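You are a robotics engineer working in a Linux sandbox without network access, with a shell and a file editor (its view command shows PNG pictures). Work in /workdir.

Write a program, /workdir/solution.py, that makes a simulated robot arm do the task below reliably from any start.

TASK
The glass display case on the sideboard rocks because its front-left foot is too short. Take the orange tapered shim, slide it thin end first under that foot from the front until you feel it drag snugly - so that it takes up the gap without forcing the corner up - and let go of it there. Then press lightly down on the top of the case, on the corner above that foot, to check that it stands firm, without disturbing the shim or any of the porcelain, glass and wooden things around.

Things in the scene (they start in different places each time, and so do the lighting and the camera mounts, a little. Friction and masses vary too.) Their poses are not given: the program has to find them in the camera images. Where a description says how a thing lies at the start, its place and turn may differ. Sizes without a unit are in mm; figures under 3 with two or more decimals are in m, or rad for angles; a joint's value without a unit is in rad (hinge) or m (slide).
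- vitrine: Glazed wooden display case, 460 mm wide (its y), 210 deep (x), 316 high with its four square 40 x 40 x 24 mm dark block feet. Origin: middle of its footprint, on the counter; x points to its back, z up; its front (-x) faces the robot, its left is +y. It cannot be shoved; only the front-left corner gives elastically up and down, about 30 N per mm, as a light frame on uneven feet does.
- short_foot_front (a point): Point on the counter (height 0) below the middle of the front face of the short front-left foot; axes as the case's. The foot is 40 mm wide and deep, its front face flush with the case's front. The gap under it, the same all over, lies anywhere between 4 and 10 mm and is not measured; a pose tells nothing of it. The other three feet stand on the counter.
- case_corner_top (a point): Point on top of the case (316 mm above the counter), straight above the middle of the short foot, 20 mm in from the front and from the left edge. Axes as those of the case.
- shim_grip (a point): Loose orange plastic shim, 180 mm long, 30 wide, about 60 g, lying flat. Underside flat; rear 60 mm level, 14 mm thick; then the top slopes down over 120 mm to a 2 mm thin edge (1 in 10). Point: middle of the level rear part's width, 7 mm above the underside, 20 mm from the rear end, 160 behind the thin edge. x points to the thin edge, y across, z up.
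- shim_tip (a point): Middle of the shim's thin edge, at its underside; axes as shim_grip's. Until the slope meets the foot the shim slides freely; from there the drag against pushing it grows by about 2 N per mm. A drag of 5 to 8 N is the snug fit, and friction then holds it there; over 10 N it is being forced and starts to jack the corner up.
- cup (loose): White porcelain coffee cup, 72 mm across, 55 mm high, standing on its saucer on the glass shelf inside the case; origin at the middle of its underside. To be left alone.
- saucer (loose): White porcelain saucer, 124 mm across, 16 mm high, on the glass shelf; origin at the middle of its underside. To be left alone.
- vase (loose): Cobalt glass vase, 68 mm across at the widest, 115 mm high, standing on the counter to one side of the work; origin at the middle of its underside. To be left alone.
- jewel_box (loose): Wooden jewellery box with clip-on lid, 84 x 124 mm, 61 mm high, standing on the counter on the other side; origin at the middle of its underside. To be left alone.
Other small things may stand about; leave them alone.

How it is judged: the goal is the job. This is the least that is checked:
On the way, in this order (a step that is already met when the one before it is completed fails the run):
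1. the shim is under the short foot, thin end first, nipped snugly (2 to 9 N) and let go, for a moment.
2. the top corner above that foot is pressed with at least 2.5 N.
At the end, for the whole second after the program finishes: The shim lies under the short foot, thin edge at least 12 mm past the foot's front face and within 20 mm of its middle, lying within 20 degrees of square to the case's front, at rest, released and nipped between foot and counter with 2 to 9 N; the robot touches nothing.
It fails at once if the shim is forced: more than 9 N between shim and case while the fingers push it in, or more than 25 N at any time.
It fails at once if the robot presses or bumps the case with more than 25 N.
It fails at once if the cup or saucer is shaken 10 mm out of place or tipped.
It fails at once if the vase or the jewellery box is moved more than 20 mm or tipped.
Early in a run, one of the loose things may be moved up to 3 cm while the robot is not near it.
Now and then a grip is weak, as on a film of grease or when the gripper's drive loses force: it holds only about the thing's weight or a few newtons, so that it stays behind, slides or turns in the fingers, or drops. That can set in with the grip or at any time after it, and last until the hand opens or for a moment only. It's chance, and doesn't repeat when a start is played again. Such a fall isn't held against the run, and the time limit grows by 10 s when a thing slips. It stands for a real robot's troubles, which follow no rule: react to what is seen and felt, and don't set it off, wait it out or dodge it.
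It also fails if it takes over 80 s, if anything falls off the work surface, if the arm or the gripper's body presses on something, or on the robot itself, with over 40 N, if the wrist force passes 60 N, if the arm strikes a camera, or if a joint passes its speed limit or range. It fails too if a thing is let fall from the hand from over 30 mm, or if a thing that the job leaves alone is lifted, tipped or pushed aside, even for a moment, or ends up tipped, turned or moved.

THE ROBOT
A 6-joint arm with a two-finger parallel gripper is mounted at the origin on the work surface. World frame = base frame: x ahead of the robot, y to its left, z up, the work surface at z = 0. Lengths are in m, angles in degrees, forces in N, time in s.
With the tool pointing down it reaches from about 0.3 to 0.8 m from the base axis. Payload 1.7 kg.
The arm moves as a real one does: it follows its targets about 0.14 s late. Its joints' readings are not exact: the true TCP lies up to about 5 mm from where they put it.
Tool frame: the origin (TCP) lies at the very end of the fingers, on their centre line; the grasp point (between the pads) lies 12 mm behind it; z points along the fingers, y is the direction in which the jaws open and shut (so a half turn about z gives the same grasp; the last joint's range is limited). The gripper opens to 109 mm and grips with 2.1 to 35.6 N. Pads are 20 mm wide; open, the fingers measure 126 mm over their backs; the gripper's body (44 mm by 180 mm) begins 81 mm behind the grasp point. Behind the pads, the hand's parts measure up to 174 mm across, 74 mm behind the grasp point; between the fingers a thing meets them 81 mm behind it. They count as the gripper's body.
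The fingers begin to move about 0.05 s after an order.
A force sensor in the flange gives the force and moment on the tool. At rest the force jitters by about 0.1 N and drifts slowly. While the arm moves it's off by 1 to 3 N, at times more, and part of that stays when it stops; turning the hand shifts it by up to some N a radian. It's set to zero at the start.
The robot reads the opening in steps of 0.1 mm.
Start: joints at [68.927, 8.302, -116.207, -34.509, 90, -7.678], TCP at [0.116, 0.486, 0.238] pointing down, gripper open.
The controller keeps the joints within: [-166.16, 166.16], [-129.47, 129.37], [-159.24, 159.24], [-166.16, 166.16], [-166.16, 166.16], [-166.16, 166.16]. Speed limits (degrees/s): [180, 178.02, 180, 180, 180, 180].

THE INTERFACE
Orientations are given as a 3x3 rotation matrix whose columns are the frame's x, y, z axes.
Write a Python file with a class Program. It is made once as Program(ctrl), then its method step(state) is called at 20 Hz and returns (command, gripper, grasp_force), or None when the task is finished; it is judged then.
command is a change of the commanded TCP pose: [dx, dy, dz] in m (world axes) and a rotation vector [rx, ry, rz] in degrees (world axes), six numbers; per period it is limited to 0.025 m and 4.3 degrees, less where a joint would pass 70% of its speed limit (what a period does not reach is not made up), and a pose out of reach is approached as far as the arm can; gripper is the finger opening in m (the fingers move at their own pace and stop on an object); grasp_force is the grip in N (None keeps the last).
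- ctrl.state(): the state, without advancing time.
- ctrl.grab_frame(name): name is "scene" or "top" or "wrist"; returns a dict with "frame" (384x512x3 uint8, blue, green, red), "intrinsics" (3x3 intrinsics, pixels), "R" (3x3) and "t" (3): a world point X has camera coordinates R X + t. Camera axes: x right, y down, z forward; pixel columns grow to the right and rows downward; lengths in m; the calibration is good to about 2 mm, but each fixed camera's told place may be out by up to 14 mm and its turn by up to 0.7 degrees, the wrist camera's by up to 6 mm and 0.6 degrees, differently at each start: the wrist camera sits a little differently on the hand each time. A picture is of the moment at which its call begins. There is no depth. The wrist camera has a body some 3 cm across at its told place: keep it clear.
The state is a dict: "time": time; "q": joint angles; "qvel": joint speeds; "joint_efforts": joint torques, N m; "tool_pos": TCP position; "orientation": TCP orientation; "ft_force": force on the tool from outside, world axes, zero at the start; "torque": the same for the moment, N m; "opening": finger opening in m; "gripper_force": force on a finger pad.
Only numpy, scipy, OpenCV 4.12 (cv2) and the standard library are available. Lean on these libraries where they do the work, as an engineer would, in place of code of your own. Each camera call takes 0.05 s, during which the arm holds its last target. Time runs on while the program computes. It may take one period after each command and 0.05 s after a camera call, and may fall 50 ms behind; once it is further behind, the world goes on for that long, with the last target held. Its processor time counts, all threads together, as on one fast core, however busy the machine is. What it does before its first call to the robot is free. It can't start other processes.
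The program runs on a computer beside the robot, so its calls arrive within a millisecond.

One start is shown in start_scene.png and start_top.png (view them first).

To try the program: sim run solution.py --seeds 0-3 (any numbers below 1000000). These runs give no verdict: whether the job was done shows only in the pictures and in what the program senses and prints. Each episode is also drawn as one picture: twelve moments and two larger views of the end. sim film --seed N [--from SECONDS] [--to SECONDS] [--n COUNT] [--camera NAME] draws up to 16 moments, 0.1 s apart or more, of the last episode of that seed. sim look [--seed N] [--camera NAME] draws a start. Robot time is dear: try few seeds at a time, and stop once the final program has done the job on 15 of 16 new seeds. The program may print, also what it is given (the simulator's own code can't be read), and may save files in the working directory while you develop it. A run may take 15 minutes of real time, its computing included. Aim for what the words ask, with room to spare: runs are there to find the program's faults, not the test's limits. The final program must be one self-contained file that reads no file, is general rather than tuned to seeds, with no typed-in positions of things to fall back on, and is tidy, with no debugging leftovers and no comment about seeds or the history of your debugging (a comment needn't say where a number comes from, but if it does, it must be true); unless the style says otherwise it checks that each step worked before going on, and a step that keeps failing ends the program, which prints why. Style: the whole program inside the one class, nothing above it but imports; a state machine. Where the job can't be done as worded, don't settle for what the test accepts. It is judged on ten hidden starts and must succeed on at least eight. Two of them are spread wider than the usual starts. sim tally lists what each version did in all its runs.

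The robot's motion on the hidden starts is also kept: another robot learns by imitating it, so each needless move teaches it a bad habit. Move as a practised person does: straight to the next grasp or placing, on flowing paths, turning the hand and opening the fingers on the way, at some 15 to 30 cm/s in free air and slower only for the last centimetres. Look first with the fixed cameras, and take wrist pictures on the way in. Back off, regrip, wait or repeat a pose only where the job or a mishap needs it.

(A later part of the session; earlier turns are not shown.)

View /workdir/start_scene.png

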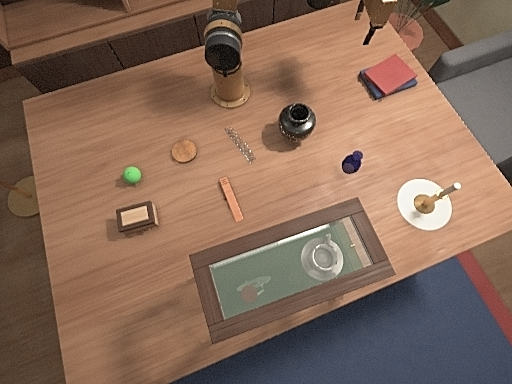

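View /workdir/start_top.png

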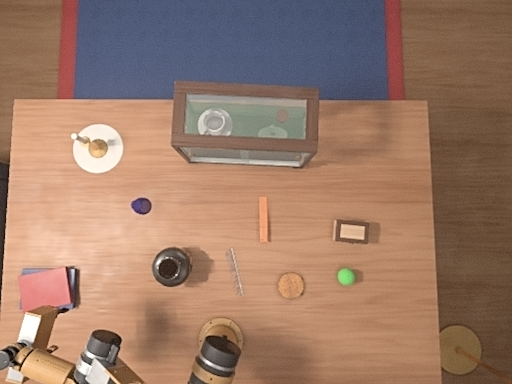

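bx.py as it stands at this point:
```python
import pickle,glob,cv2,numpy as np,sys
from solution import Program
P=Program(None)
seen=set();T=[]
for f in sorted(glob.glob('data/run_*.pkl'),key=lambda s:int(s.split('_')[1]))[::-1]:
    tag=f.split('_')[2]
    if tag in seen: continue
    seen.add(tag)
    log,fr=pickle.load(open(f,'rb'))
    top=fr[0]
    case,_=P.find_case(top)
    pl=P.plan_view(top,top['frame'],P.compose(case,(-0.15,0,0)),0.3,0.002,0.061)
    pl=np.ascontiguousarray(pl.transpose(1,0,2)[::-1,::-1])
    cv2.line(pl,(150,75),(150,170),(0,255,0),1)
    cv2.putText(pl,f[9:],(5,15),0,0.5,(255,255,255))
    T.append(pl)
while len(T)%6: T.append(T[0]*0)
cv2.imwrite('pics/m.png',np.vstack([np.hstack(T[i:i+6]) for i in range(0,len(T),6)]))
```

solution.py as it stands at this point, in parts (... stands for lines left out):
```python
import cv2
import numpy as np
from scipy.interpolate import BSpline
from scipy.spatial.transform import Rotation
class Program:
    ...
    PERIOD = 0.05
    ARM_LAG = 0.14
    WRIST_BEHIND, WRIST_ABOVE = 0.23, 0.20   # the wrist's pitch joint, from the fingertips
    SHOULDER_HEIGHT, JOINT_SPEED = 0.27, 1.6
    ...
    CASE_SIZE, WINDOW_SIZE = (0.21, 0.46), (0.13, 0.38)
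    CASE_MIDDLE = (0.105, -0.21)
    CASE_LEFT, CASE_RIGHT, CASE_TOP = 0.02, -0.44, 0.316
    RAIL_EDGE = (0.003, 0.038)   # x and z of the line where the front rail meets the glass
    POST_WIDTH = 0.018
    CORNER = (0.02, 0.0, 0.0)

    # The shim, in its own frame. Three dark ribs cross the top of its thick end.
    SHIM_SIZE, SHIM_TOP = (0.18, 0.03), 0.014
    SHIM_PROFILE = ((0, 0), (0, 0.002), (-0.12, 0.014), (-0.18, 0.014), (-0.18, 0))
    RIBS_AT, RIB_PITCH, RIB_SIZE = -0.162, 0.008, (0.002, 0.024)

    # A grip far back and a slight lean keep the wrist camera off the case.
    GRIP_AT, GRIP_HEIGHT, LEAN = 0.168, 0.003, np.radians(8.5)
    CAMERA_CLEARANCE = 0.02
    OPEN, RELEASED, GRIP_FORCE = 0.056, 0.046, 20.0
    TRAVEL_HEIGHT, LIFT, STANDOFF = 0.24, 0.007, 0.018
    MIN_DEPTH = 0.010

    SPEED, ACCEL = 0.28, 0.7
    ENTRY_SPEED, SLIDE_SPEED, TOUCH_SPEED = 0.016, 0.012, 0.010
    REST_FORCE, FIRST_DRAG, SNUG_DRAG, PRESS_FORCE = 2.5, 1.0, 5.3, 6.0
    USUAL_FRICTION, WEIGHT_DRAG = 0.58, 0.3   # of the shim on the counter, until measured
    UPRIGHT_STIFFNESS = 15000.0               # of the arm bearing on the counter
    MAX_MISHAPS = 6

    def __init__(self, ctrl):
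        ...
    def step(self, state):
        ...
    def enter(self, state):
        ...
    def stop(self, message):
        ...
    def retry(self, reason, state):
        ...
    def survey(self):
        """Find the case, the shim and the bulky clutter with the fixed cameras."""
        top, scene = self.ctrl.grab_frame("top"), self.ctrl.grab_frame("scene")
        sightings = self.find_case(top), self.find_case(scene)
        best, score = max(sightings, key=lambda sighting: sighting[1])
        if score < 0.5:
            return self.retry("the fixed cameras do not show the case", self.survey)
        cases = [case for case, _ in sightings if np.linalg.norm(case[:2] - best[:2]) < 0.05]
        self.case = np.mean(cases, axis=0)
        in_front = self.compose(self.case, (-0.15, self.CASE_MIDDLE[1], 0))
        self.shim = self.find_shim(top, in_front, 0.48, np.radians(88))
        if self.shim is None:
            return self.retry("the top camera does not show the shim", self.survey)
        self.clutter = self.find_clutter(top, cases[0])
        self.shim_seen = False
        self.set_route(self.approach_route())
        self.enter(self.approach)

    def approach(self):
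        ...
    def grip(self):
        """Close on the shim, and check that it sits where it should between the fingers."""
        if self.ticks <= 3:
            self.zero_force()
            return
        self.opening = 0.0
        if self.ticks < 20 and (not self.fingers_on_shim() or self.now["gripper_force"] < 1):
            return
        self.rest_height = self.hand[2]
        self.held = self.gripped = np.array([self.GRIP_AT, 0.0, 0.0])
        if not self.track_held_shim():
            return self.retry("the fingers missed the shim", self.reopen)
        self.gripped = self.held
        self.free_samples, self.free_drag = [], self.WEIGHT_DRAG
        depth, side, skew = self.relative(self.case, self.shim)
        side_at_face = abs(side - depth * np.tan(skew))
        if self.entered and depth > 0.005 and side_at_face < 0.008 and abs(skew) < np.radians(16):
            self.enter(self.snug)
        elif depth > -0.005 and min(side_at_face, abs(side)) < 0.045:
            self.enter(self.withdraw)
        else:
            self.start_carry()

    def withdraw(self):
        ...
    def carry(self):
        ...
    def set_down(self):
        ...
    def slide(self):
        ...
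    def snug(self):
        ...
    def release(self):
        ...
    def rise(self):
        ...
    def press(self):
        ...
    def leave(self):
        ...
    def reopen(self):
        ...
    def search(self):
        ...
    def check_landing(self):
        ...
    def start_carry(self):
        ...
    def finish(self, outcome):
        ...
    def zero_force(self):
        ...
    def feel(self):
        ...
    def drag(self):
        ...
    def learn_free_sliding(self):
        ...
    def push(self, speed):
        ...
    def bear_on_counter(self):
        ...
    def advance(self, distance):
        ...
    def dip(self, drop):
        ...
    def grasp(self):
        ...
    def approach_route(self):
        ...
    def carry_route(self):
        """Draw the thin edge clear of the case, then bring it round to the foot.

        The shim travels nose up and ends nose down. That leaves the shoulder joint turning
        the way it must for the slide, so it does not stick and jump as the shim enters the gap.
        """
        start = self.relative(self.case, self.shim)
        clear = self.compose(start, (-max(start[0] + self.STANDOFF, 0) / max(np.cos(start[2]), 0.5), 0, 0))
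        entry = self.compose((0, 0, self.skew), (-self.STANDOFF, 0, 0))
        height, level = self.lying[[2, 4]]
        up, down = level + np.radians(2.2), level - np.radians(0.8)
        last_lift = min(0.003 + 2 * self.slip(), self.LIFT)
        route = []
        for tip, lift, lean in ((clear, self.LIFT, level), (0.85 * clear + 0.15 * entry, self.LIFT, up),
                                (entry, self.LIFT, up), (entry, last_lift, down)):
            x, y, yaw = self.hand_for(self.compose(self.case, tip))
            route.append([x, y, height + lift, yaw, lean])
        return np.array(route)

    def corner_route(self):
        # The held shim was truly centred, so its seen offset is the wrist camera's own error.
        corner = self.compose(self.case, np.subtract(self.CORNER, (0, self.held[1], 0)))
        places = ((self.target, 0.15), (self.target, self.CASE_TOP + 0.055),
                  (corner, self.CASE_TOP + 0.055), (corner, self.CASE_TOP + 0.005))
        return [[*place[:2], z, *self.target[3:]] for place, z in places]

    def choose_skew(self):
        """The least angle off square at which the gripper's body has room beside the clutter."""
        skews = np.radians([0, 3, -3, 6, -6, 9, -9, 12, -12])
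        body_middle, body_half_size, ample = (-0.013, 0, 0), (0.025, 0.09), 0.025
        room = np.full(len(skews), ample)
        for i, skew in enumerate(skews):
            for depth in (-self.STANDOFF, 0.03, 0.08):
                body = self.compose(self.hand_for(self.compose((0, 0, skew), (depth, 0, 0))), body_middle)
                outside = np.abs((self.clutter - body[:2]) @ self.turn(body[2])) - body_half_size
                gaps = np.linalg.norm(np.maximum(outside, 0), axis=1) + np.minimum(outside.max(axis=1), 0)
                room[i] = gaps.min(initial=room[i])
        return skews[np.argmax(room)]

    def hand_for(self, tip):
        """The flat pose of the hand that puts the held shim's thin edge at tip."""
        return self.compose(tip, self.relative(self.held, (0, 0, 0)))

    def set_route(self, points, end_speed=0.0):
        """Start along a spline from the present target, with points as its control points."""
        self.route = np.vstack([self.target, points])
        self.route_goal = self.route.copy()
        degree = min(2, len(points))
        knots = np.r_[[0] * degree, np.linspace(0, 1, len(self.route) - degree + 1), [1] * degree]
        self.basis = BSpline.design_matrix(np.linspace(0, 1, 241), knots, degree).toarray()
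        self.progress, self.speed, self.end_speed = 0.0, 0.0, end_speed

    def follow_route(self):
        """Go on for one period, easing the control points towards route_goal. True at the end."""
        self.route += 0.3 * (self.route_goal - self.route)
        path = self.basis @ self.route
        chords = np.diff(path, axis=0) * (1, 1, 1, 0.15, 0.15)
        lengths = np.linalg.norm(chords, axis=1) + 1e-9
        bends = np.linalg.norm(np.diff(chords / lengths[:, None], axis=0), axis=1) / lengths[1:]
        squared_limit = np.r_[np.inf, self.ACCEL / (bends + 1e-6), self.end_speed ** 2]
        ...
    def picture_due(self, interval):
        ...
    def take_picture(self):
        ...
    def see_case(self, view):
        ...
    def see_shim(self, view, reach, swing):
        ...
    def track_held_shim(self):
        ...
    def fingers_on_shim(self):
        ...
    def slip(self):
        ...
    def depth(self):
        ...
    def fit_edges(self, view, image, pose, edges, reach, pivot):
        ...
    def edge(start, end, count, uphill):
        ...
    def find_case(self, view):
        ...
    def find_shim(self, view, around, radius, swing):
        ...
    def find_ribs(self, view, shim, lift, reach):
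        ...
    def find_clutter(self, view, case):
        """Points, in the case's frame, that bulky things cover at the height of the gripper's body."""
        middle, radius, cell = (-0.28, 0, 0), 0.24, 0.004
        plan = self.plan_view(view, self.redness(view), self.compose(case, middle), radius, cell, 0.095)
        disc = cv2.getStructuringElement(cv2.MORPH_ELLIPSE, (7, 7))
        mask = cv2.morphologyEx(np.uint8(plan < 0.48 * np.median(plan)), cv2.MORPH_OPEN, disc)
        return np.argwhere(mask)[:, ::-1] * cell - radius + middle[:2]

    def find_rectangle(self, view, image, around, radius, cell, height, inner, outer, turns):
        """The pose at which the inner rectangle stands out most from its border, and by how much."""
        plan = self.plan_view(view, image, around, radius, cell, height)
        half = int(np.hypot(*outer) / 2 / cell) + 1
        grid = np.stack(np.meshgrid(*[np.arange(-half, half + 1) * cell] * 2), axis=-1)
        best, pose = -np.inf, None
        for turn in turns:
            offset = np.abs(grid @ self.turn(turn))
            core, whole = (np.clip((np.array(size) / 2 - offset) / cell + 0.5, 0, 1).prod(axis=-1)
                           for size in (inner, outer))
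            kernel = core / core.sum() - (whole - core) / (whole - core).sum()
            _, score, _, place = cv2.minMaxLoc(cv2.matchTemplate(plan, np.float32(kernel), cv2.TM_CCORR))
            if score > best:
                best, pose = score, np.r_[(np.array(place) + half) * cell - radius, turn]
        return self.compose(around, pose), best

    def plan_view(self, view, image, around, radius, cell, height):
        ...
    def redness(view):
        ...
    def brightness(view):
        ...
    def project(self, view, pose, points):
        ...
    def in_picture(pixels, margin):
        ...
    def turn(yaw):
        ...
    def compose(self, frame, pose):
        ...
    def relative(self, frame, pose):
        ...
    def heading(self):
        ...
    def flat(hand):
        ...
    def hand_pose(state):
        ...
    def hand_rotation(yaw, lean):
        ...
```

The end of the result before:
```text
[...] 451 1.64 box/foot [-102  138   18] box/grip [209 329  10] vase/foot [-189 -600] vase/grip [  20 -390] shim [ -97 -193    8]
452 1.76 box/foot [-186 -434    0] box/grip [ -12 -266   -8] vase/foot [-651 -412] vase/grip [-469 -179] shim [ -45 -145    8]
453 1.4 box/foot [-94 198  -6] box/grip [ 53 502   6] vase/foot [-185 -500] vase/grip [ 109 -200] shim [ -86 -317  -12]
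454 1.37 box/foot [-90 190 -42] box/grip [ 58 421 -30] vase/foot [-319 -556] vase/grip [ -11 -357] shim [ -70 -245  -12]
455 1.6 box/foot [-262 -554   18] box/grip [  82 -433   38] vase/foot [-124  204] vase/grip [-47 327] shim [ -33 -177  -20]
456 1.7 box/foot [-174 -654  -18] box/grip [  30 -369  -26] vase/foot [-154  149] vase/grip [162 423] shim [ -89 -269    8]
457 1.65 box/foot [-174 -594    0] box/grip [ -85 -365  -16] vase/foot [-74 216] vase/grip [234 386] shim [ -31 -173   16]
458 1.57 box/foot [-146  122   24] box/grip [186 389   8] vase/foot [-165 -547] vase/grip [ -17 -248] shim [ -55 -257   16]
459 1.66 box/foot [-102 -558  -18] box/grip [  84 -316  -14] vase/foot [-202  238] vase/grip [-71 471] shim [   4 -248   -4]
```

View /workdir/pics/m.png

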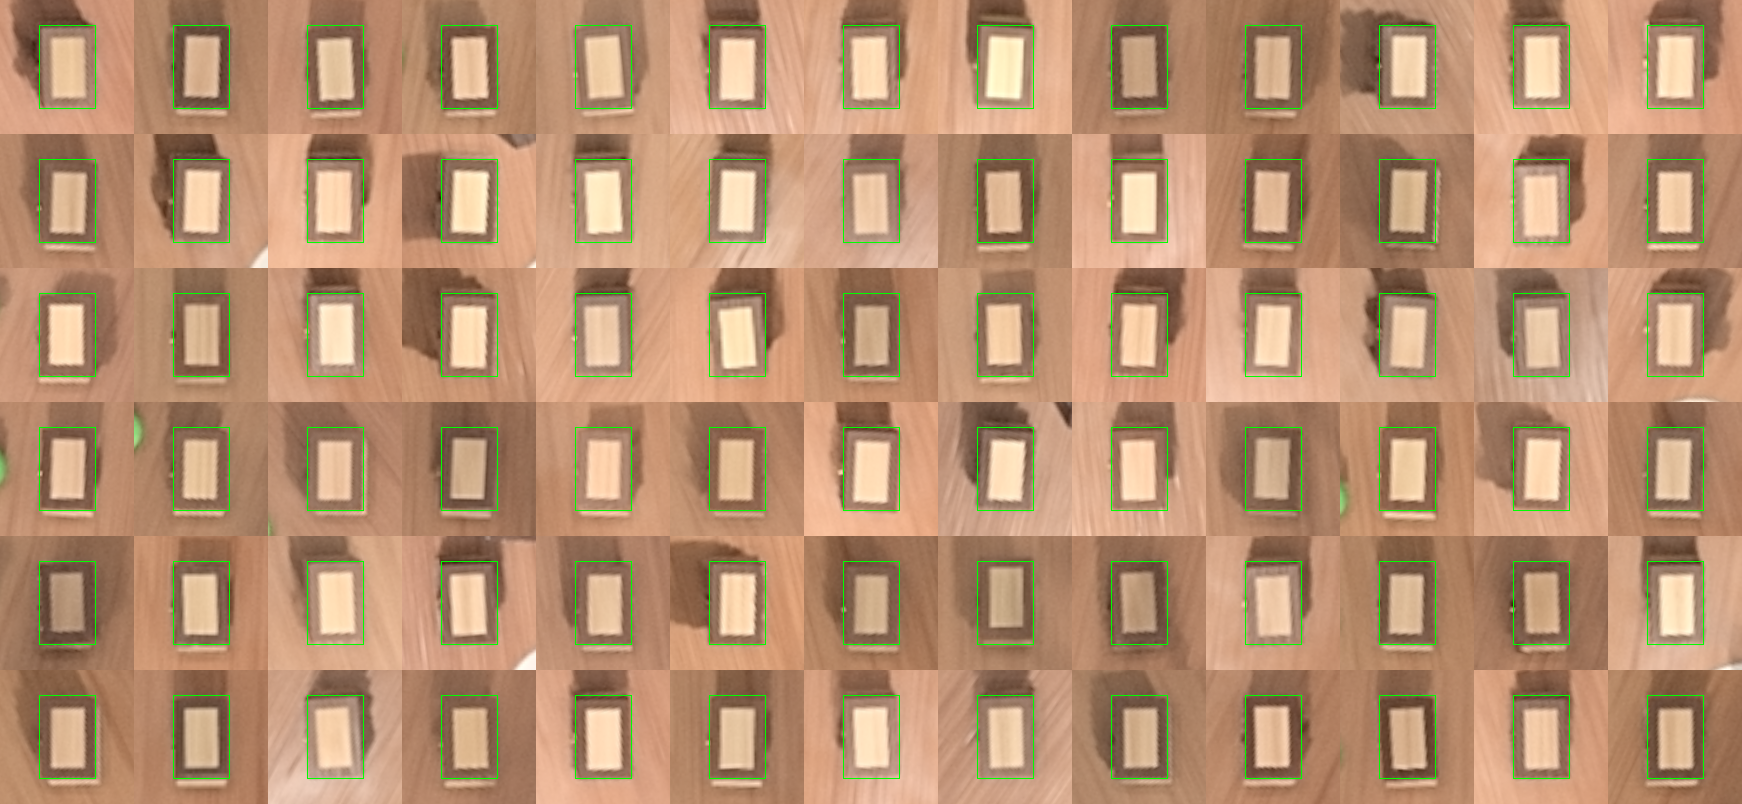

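```bash
cd /workdir && cp solution.py v11.py && python3 - <<'E'
s=open('solution.py').read()
def rep(a,b):
    global s
    assert s.count(a)==1,a
    s=s.replace(a,b)
rep('''    # A grip far back and''','''    # The jewellery box; its lid has a pale inlay.
    BOX_SIZE, INLAY_SIZE, BOX_TOP = (0.084, 0.124), (0.052, 0.092), 0.061

    # A grip far back and''')
rep('''    MIN_DEPTH = 0.010
''','''    MIN_DEPTH = 0.010
    MAX_SKEW, PIVOT_DEPTH = np.radians(15), 0.04   # a skewed lane crosses the foot's middle line this far in
''')
rep('"""Find the case, the shim and the bulky clutter with the fixed cameras."""','"""Find the case, the shim and what stands near the foot with the fixed cameras."""')
rep("        self.clutter = self.find_clutter(top, cases[0])\n","        self.clutter, self.box = self.find_clutter(top, cases[0]), self.find_box(top, cases[0])\n")
rep('''        side_at_face = abs(side - depth * np.tan(skew))
        if self.entered and depth > 0.005 and side_at_face < 0.008 and abs(skew) < np.radians(16):
''','''        side_at_face, side_at_pivot = (abs(side + (x - depth) * np.tan(skew)) for x in (0, self.PIVOT_DEPTH))
        if self.entered and depth > 0.005 and side_at_pivot < 0.007 and abs(skew) < self.MAX_SKEW + np.radians(2):
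''')
rep("entry = self.compose((0, 0, self.skew), (-self.STANDOFF, 0, 0))","entry = self.on_lane(self.skew, -self.STANDOFF)")
a=s.index("    def choose_skew(self):");b=s.index("    def hand_for(self, tip):")
s=s[:a]+'''    def choose_skew(self):
        """The angle off square at which to go in: none, unless the hand is short of room.

        Ample room at the box allows for its being nudged after the survey. The clutter's
        outline is generous as it is, since it includes the parts that the body passes over.
        """
        skews = np.linspace(-self.MAX_SKEW, self.MAX_SKEW, 11)
        parts = ((self.clutter, -0.013, (0.025, 0.09), 0.025),   # the gripper's body
                 (self.box, -0.005, (0.02, 0.046), 0.035),       # the fingers as they let go
                 (self.box, 0.078, (0.09, 0.015), 0.035))        # the shim
        cost = (0.03 * skews) ** 2
        for i, skew in enumerate(skews):
            hands = [self.hand_for(self.on_lane(skew, depth)) for depth in np.linspace(-self.STANDOFF, 0.08, 4)]
            for points, ahead, half_size, ample in parts:
                room = min(self.room(points, self.compose(hand, (ahead, 0, 0)), half_size) for hand in hands)
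                cost[i] += max(ample - room, 0) ** 2
        return skews[np.argmin(cost)]

    def on_lane(self, skew, depth):
        """The shim's pose, in the case's frame, on its way in at skew."""
        return np.array([depth, (depth - self.PIVOT_DEPTH) * np.tan(skew), skew])

    def room(self, points, middle, half_size):
        """The distance from a rectangle to the nearest of points; negative if some lie inside it."""
        outside = np.abs((points - middle[:2]) @ self.turn(middle[2])) - half_size
        gaps = np.linalg.norm(np.maximum(outside, 0), axis=1) + np.minimum(outside.max(axis=1), 0)
        return gaps.min(initial=np.inf)

'''+s[b:]
rep('''    def find_rectangle(self''','''    def find_box(self, view, case):
        """Points, in the case's frame, that the jewellery box covers; none if it is far from the foot."""
        brightness = self.brightness(view)
        contrast = np.tanh((brightness - cv2.GaussianBlur(brightness, (0, 0), 5)) / 0.1)
        pose, score = self.find_rectangle(view, contrast, self.compose(case, (-0.15, 0, 0)), 0.32, 0.004, self.BOX_TOP,
                                          self.INLAY_SIZE, self.BOX_SIZE, np.radians(np.arange(-90, 90, 6)))
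        if score < 0.85:
            return np.empty((0, 2))
        box = self.relative(case, pose)
        grid = np.stack(np.meshgrid(*[np.linspace(-0.5, 0.5, 15)] * 2), axis=-1).reshape(-1, 2)
        return grid * self.BOX_SIZE @ self.turn(box[2]).T + box[:2]

    def find_rectangle(self''')
open('solution.py','w').write(s)
E
cat > bx3.py <<'E'
import pickle,numpy as np,time
from solution import Program
import v11
P=Program(None);Q=v11.Program(None)
fr=P.find_rectangle
def w(*a):
    r=fr(*a);P.sc=r[1];return r
P.find_rectangle=w
for f,top in pickle.load(open('tops.pkl','rb')):
    case,_=P.find_case(top)
    Q.clutter=P.clutter=P.find_clutter(top,case);P.box=P.find_box(top,case)
    Q.held=P.held=np.array([0.168,0,0]);t=time.process_time()
    k=P.choose_skew();t=time.process_time()-t
    def room(k):
        H=[P.hand_for(P.on_lane(k,d)) for d in np.linspace(-.018,.08,4)]
        return [round(1e3*min(1,min(P.room(p,P.compose(h,(a,0,0)),hs) for h in H))) for p,a,hs in((P.clutter,-.013,(.025,.09)),(P.box,-.005,(.02,.046)))]
    print(f,'%.2f'%P.sc,(P.box.mean(0)*1e3).round() if len(P.box) else '-','skew',np.degrees(k).round(),'old',np.degrees(Q.choose_skew()).round(),room(0),room(k),'%.3f'%t)
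E
python3 bx3.py; awk 'length>120' solution.py
```

```text
35 1.19 [-154.   88.] skew 15.0 old 0.0 [80, -20] [64, 18] 0.009
34 0.66 - skew 0.0 old 0.0 [78, 1000] [78, 1000] 0.007
33 0.50 - skew 0.0 old 0.0 [30, 1000] [30, 1000] 0.007
32 0.67 - skew 0.0 old 0.0 [72, 1000] [72, 1000] 0.007
31 0.49 - skew 0.0 old 0.0 [50, 1000] [50, 1000] 0.005
30 1.62 [-94. 140.] skew 3.0 old 0.0 [40, 25] [37, 33] 0.008
29 1.41 [-90. 168.] skew 0.0 old 0.0 [72, 58] [72, 58] 0.008
28 0.57 - skew 0.0 old 0.0 [90, 1000] [90, 1000] 0.007
27 0.67 - skew 0.0 old 0.0 [104, 1000] [104, 1000] 0.005
26 0.72 - skew 0.0 old 0.0 [68, 1000] [68, 1000] 0.007
25 1.40 [-74. 204.] skew 0.0 old 0.0 [52, 84] [52, 84] 0.009
23 1.51 [-90. 184.] skew 0.0 old 0.0 [72, 69] [72, 69] 0.009
22 1.45 [ 42. 208.] skew 6.0 old 6.0 [10, 124] [34, 136] 0.008
20 0.66 - skew 0.0 old 0.0 [52, 1000] [52, 1000] 0.006
19 1.45 [-98. 232.] skew 0.0 old 0.0 [124, 112] [124, 112] 0.008
18 1.22 [-126.  244.] skew 0.0 old 0.0 [93, 132] [93, 132] 0.008
17 1.58 [-38. 148.] skew 3.0 old 0.0 [60, 33] [59, 40] 0.008
16 1.42 [ -2. 220.] skew 0.0 old 0.0 [35, 119] [35, 119] 0.008
400 1.60 [-58. 156.] skew 15.0 old -12.0 [0, 37] [30, 68] 0.008
401 1.39 [-62. 240.] skew 0.0 old 0.0 [56, 119] [56, 119] 0.007
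402 0.62 - skew 0.0 old 0.0 [34, 1000] [34, 1000] 0.007
403 1.63 [-70. 208.] skew -9.0 old -12.0 [12, 99] [21, 78] 0.008
404 0.65 - skew 0.0 old 0.0 [66, 1000] [66, 1000] 0.007
405 0.72 - skew 0.0 old 0.0 [57, 1000] [57, 1000] 0.007
406 1.03 [-114.  244.] skew 0.0 old 0.0 [49, 132] [49, 132] 0.008
407 0.58 - skew 0.0 old 0.0 [80, 1000] [80, 1000] 0.007
408 0.57 - skew 0.0 old 0.0 [60, 1000] [60, 1000] 0.007
409 0.66 - skew 0.0 old 0.0 [96, 1000] [96, 1000] 0.007
410 1.30 [-142.  140.] skew 6.0 old 0.0 [80, 20] [76, 40] 0.008
411 1.42 [-98. 136.] skew 3.0 old 0.0 [40, 24] [36, 33] 0.008
412 1.33 [-142.  176.] skew 0.0 old 0.0 [64, 56] [64, 56] 0.008
413 1.27 [-126.  240.] skew 0.0 old 0.0 [68, 132] [68, 132] 0.008
414 0.66 - skew 0.0 old 0.0 [90, 1000] [90, 1000] 0.007
415 0.58 - skew 0.0 old 0.0 [30, 1000] [30, 1000] 0.007
416 1.47 [-18. 212.] skew 0.0 old 0.0 [27, 112] [27, 112] 0.008
417 1.43 [-134.  244.] skew 0.0 old 0.0 [34, 132] [34, 132] 0.008
418 1.27 [-130.  180.] skew 0.0 old 0.0 [80, 60] [80, 60] 0.008
419 1.29 [-138.  220.] skew 0.0 old 0.0 [77, 105] [77, 105] 0.008
420 1.33 [-38. 240.] skew 0.0 old 0.0 [84, 130] [84, 130] 0.008
421 0.55 - skew 0.0 old 0.0 [26, 1000] [26, 1000] 0.007
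422 0.72 - skew 0.0 old 0.0 [38, 1000] [38, 1000] 0.007
423 0.57 - skew 0.0 old 0.0 [62, 1000] [62, 1000] 0.007
424 0.59 - skew 0.0 old 0.0 [60, 1000] [60, 1000] 0.007
425 0.59 - skew 0.0 old 0.0 [86, 1000] [86, 1000] 0.006
426 0.57 - skew 0.0 old 0.0 [32, 1000] [32, 1000] 0.007
427 1.48 [-86. 216.] skew 0.0 old 0.0 [72, 98] [72, 98] 0.008
428 1.48 [-30. 144.] skew 0.0 old 0.0 [68, 43] [68, 43] 0.008
429 0.57 - skew 0.0 old 0.0 [92, 1000] [92, 1000] 0.006
430 0.59 - skew 0.0 old 0.0 [85, 1000] [85, 1000] 0.007
431 0.59 - skew 0.0 old 0.0 [50, 1000] [50, 1000] 0.007
432 0.73 - skew 0.0 old 0.0 [58, 1000] [58, 1000] 0.006
433 0.69 - skew 0.0 old 0.0 [59, 1000] [59, 1000] 0.007
434 0.70 - skew 0.0 old 0.0 [53, 1000] [53, 1000] 0.007
435 0.65 - skew 12.0 old 12.0 [-2, 1000] [28, 1000] 0.007
436 1.25 [-26. 208.] skew 0.0 old 0.0 [35, 95] [35, 95] 0.008
437 1.54 [ 18. 176.] skew -3.0 old -6.0 [20, 84] [23, 78] 0.008
438 0.58 - skew 0.0 old 0.0 [32, 1000] [32, 1000] 0.007
439 1.44 [-130.  244.] skew 0.0 old 0.0 [71, 129] [71, 129] 0.008
440 0.57 - skew 0.0 old 0.0 [48, 1000] [48, 1000] 0.007
441 0.65 - skew 0.0 old 0.0 [48, 1000] [48, 1000] 0.007
442 0.71 - skew 0.0 old 0.0 [98, 1000] [98, 1000] 0.007
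443 0.63 - skew 0.0 old 0.0 [53, 1000] [53, 1000] 0.006
444 0.67 - skew 0.0 old 0.0 [56, 1000] [56, 1000] 0.008
445 0.67 - skew 0.0 old 0.0 [52, 1000] [52, 1000] 0.007
446 0.90 [-62. 244.] skew 0.0 old 0.0 [75, 134] [75, 134] 0.008
447 0.58 - skew 0.0 old 0.0 [16, 1000] [16, 1000] 0.007
448 0.62 - skew 0.0 old 0.0 [36, 1000] [36, 1000] 0.007
449 1.13 [-62. 184.] skew 0.0 old 0.0 [36, 64] [36, 64] 0.008
450 0.61 - skew 0.0 old 0.0 [52, 1000] [52, 1000] 0.007
451 1.68 [-102.  140.] skew 6.0 old 0.0 [100, 22] [92, 39] 0.009
452 0.53 - skew 0.0 old 0.0 [114, 1000] [114, 1000] 0.006
453 1.41 [-94. 196.] skew 0.0 old 0.0 [52, 85] [52, 85] 0.008
454 1.41 [-90. 188.] skew 0.0 old 0.0 [40, 68] [40, 68] 0.009
455 0.60 - skew 0.0 old 0.0 [36, 1000] [36, 1000] 0.007
456 0.64 - skew 3.0 old 3.0 [18, 1000] [28, 1000] 0.007
457 0.58 - skew 0.0 old 0.0 [44, 1000] [44, 1000] 0.007
458 1.57 [-146.  124.] skew 9.0 old 0.0 [100, 4] [91, 35] 0.008
459 0.60 - skew 0.0 old 0.0 [80, 1000] [80, 1000] 0.007
```

```bash
cd /workdir && cat > bx4.py <<'E'
import pickle,numpy as np,cv2,sys
from solution import Program
P=Program(None);T=[]
for f,top in pickle.load(open('tops.pkl','rb')):
    if f not in sys.argv[1:]: continue
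    case,_=P.find_case(top)
    P.clutter=P.find_clutter(top,case);P.box=P.find_box(top,case);P.held=np.array([0.168,0,0]);k=P.choose_skew()
    pl=P.plan_view(top,top['frame'],P.compose(case,(-0.15,0,0)),0.3,0.0015,0.095)
    px=lambda p:np.int32((np.array(p)-(-0.15,0)+0.3)/0.0015)
    for p in px(P.clutter): pl[p[1],p[0]]=(0,255,255)
    for d in(-.018,.08):
        b=P.compose(P.hand_for(P.on_lane(k,d)),(-.013,0,0))
        cv2.polylines(pl,[px([P.compose(b,(x*.025,y*.09,0))[:2] for x,y in((1,1),(1,-1),(-1,-1),(-1,1))])],True,(0,255,0))
    cv2.circle(pl,tuple(px((0,0)).tolist()),3,(0,0,255),-1)
    pl=np.ascontiguousarray(pl.transpose(1,0,2)[::-1,::-1]);cv2.putText(pl,f,(5,15),0,0.5,(255,255,255));T.append(pl)
while len(T)%4: T.append(T[0]*0)
cv2.imwrite('pics/m.png',np.vstack([np.hstack(T[i:i+4]) for i in range(0,len(T),4)]))
E
python3 bx4.py 441 400 403 435 447 456 402 415
```

View /workdir/pics/m.png

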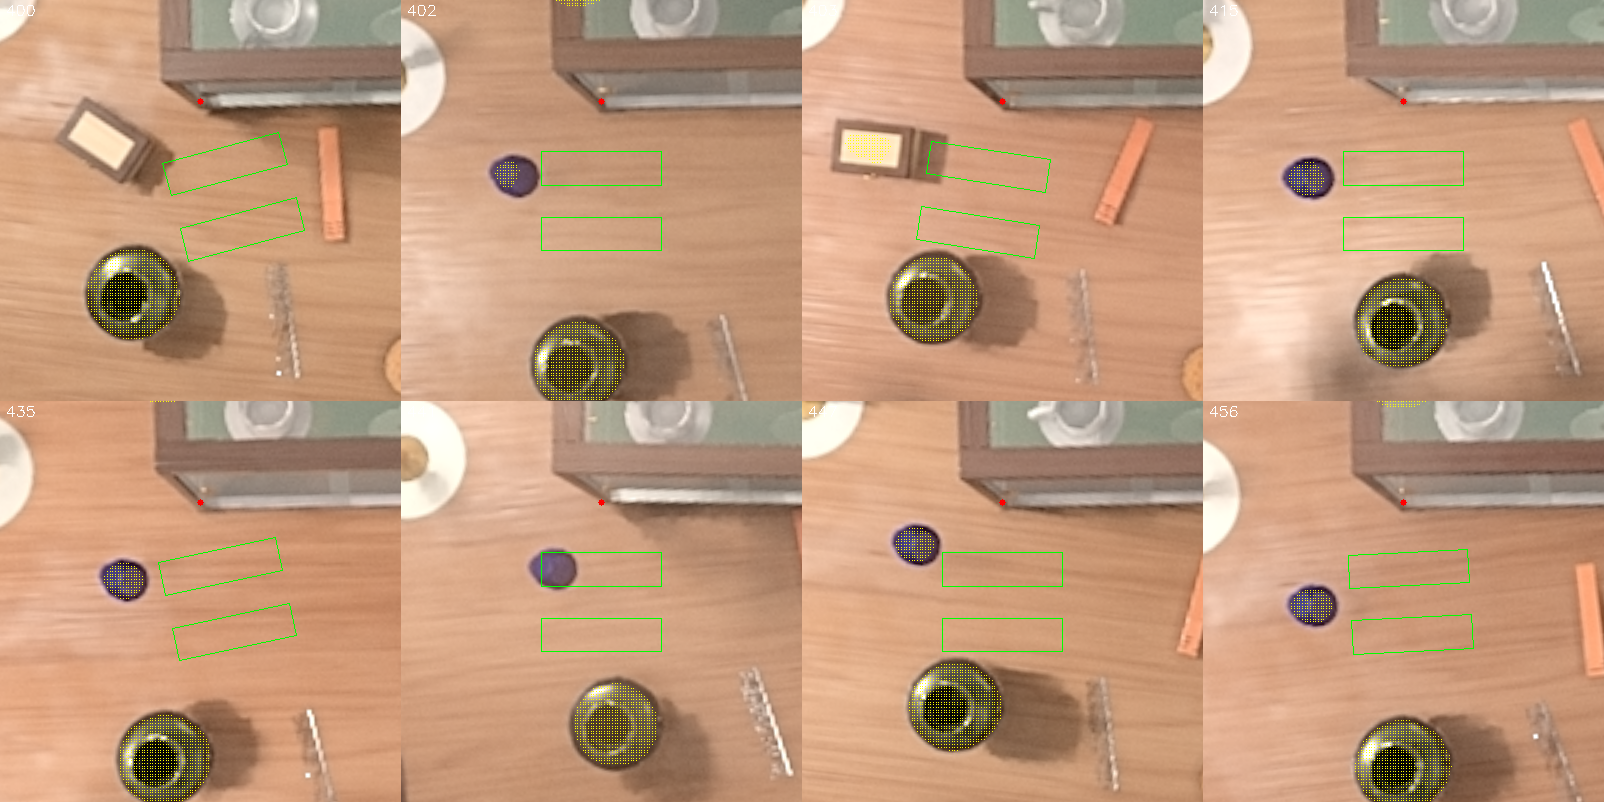

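```bash
cd /workdir && python3 - <<'E'
s=open('solution.py').read()
a=s.index("        plan = self.plan_view(view, self.redness(view), self.compose(case, middle)");b=s.index("        return np.argwhere(mask)")
s=s[:a]+'''        plan = self.plan_view(view, view["frame"].astype(np.float32), self.compose(case, middle), radius, cell, 0.095)
        red, warmth = plan[..., 2], plan[..., 2] - plan[..., 0]
        dark_and_cold = (red < 0.8 * np.median(red)) & (warmth < 0.35 * np.median(warmth))
        disc = cv2.getStructuringElement(cv2.MORPH_ELLIPSE, (7, 7))
        mask = cv2.morphologyEx(np.uint8(dark_and_cold), cv2.MORPH_OPEN, disc)
'''+s[b:]
open('solution.py','w').write(s)
E
cat > bx5.py <<'E'
import pickle,numpy as np,cv2,sys
from solution import Program
P=Program(None);T=[]
for f,top in pickle.load(open('tops.pkl','rb')):
    case,_=P.find_case(top)
    P.clutter=P.find_clutter(top,case);P.box=P.find_box(top,case);P.held=np.array([0.168,0,0]);k=P.choose_skew()
    pl=P.plan_view(top,top['frame'],P.compose(case,(-0.24,0.04,0)),0.24,0.003,0.095)
    px=lambda p:np.int32((np.array(p)-(-0.24,0.04)+0.24)/0.003)
    for p in px(P.clutter):
        if (p>=0).all() and (p<161).all(): pl[p[1],p[0]]=(0,255,255)
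    for d in(-.018,.08):
        b=P.compose(P.hand_for(P.on_lane(k,d)),(-.013,0,0))
        cv2.polylines(pl,[px([P.compose(b,(x*.025,y*.09,0))[:2] for x,y in((1,1),(1,-1),(-1,-1),(-1,1))])],True,(0,255,0))
    pl=np.ascontiguousarray(pl.transpose(1,0,2)[::-1,::-1]);cv2.putText(pl,f+' %d'%round(np.degrees(k)),(85,155),0,0.5,(255,255,255));T.append(pl)
while len(T)%12: T.append(T[0]*0)
cv2.imwrite('pics/m.png',np.vstack([np.hstack(T[i:i+12]) for i in range(0,len(T),12)]))
E
python3 bx5.py
```

View /workdir/pics/m.png

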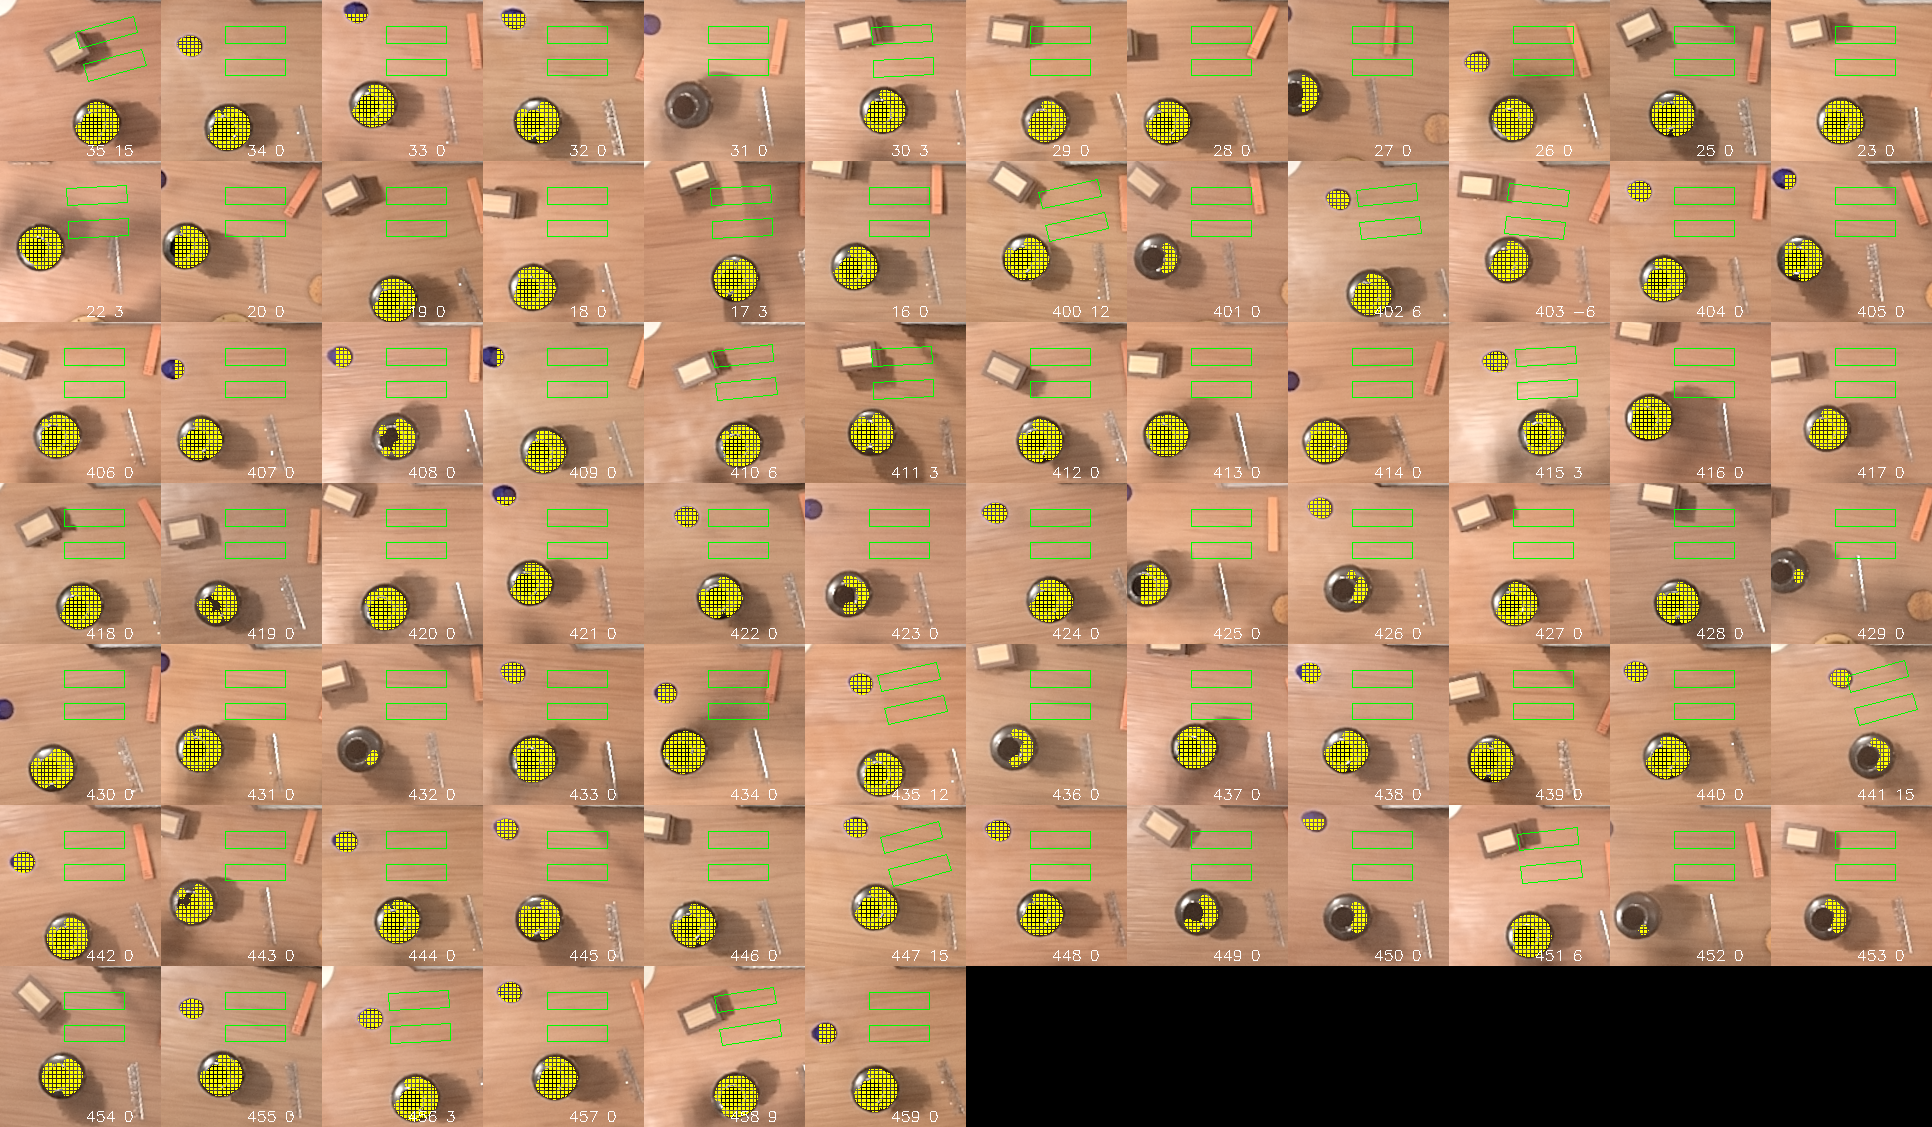

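```bash
cd /workdir && python3 - <<'E'
s=open('solution.py').read()
a=s.index("        red, warmth = plan");b=s.index("        return np.argwhere(mask)")
s=s[:a]+'''        blue, green, red = cv2.split(plan)
        colourless = (red - green < 0.48 * np.median(red - green)) & (red - blue < 0.65 * np.median(red - blue))
        disc = cv2.getStructuringElement(cv2.MORPH_ELLIPSE, (7, 7))
        mask = cv2.morphologyEx(np.uint8(colourless | (blue > green)), cv2.MORPH_OPEN, disc)
'''+s[b:]
s=s.replace("that bulky things cover at","that black or blue things cover at")
open('solution.py','w').write(s)
E
python3 bx5.py; awk 'length>120' solution.py
```

View /workdir/pics/m.png

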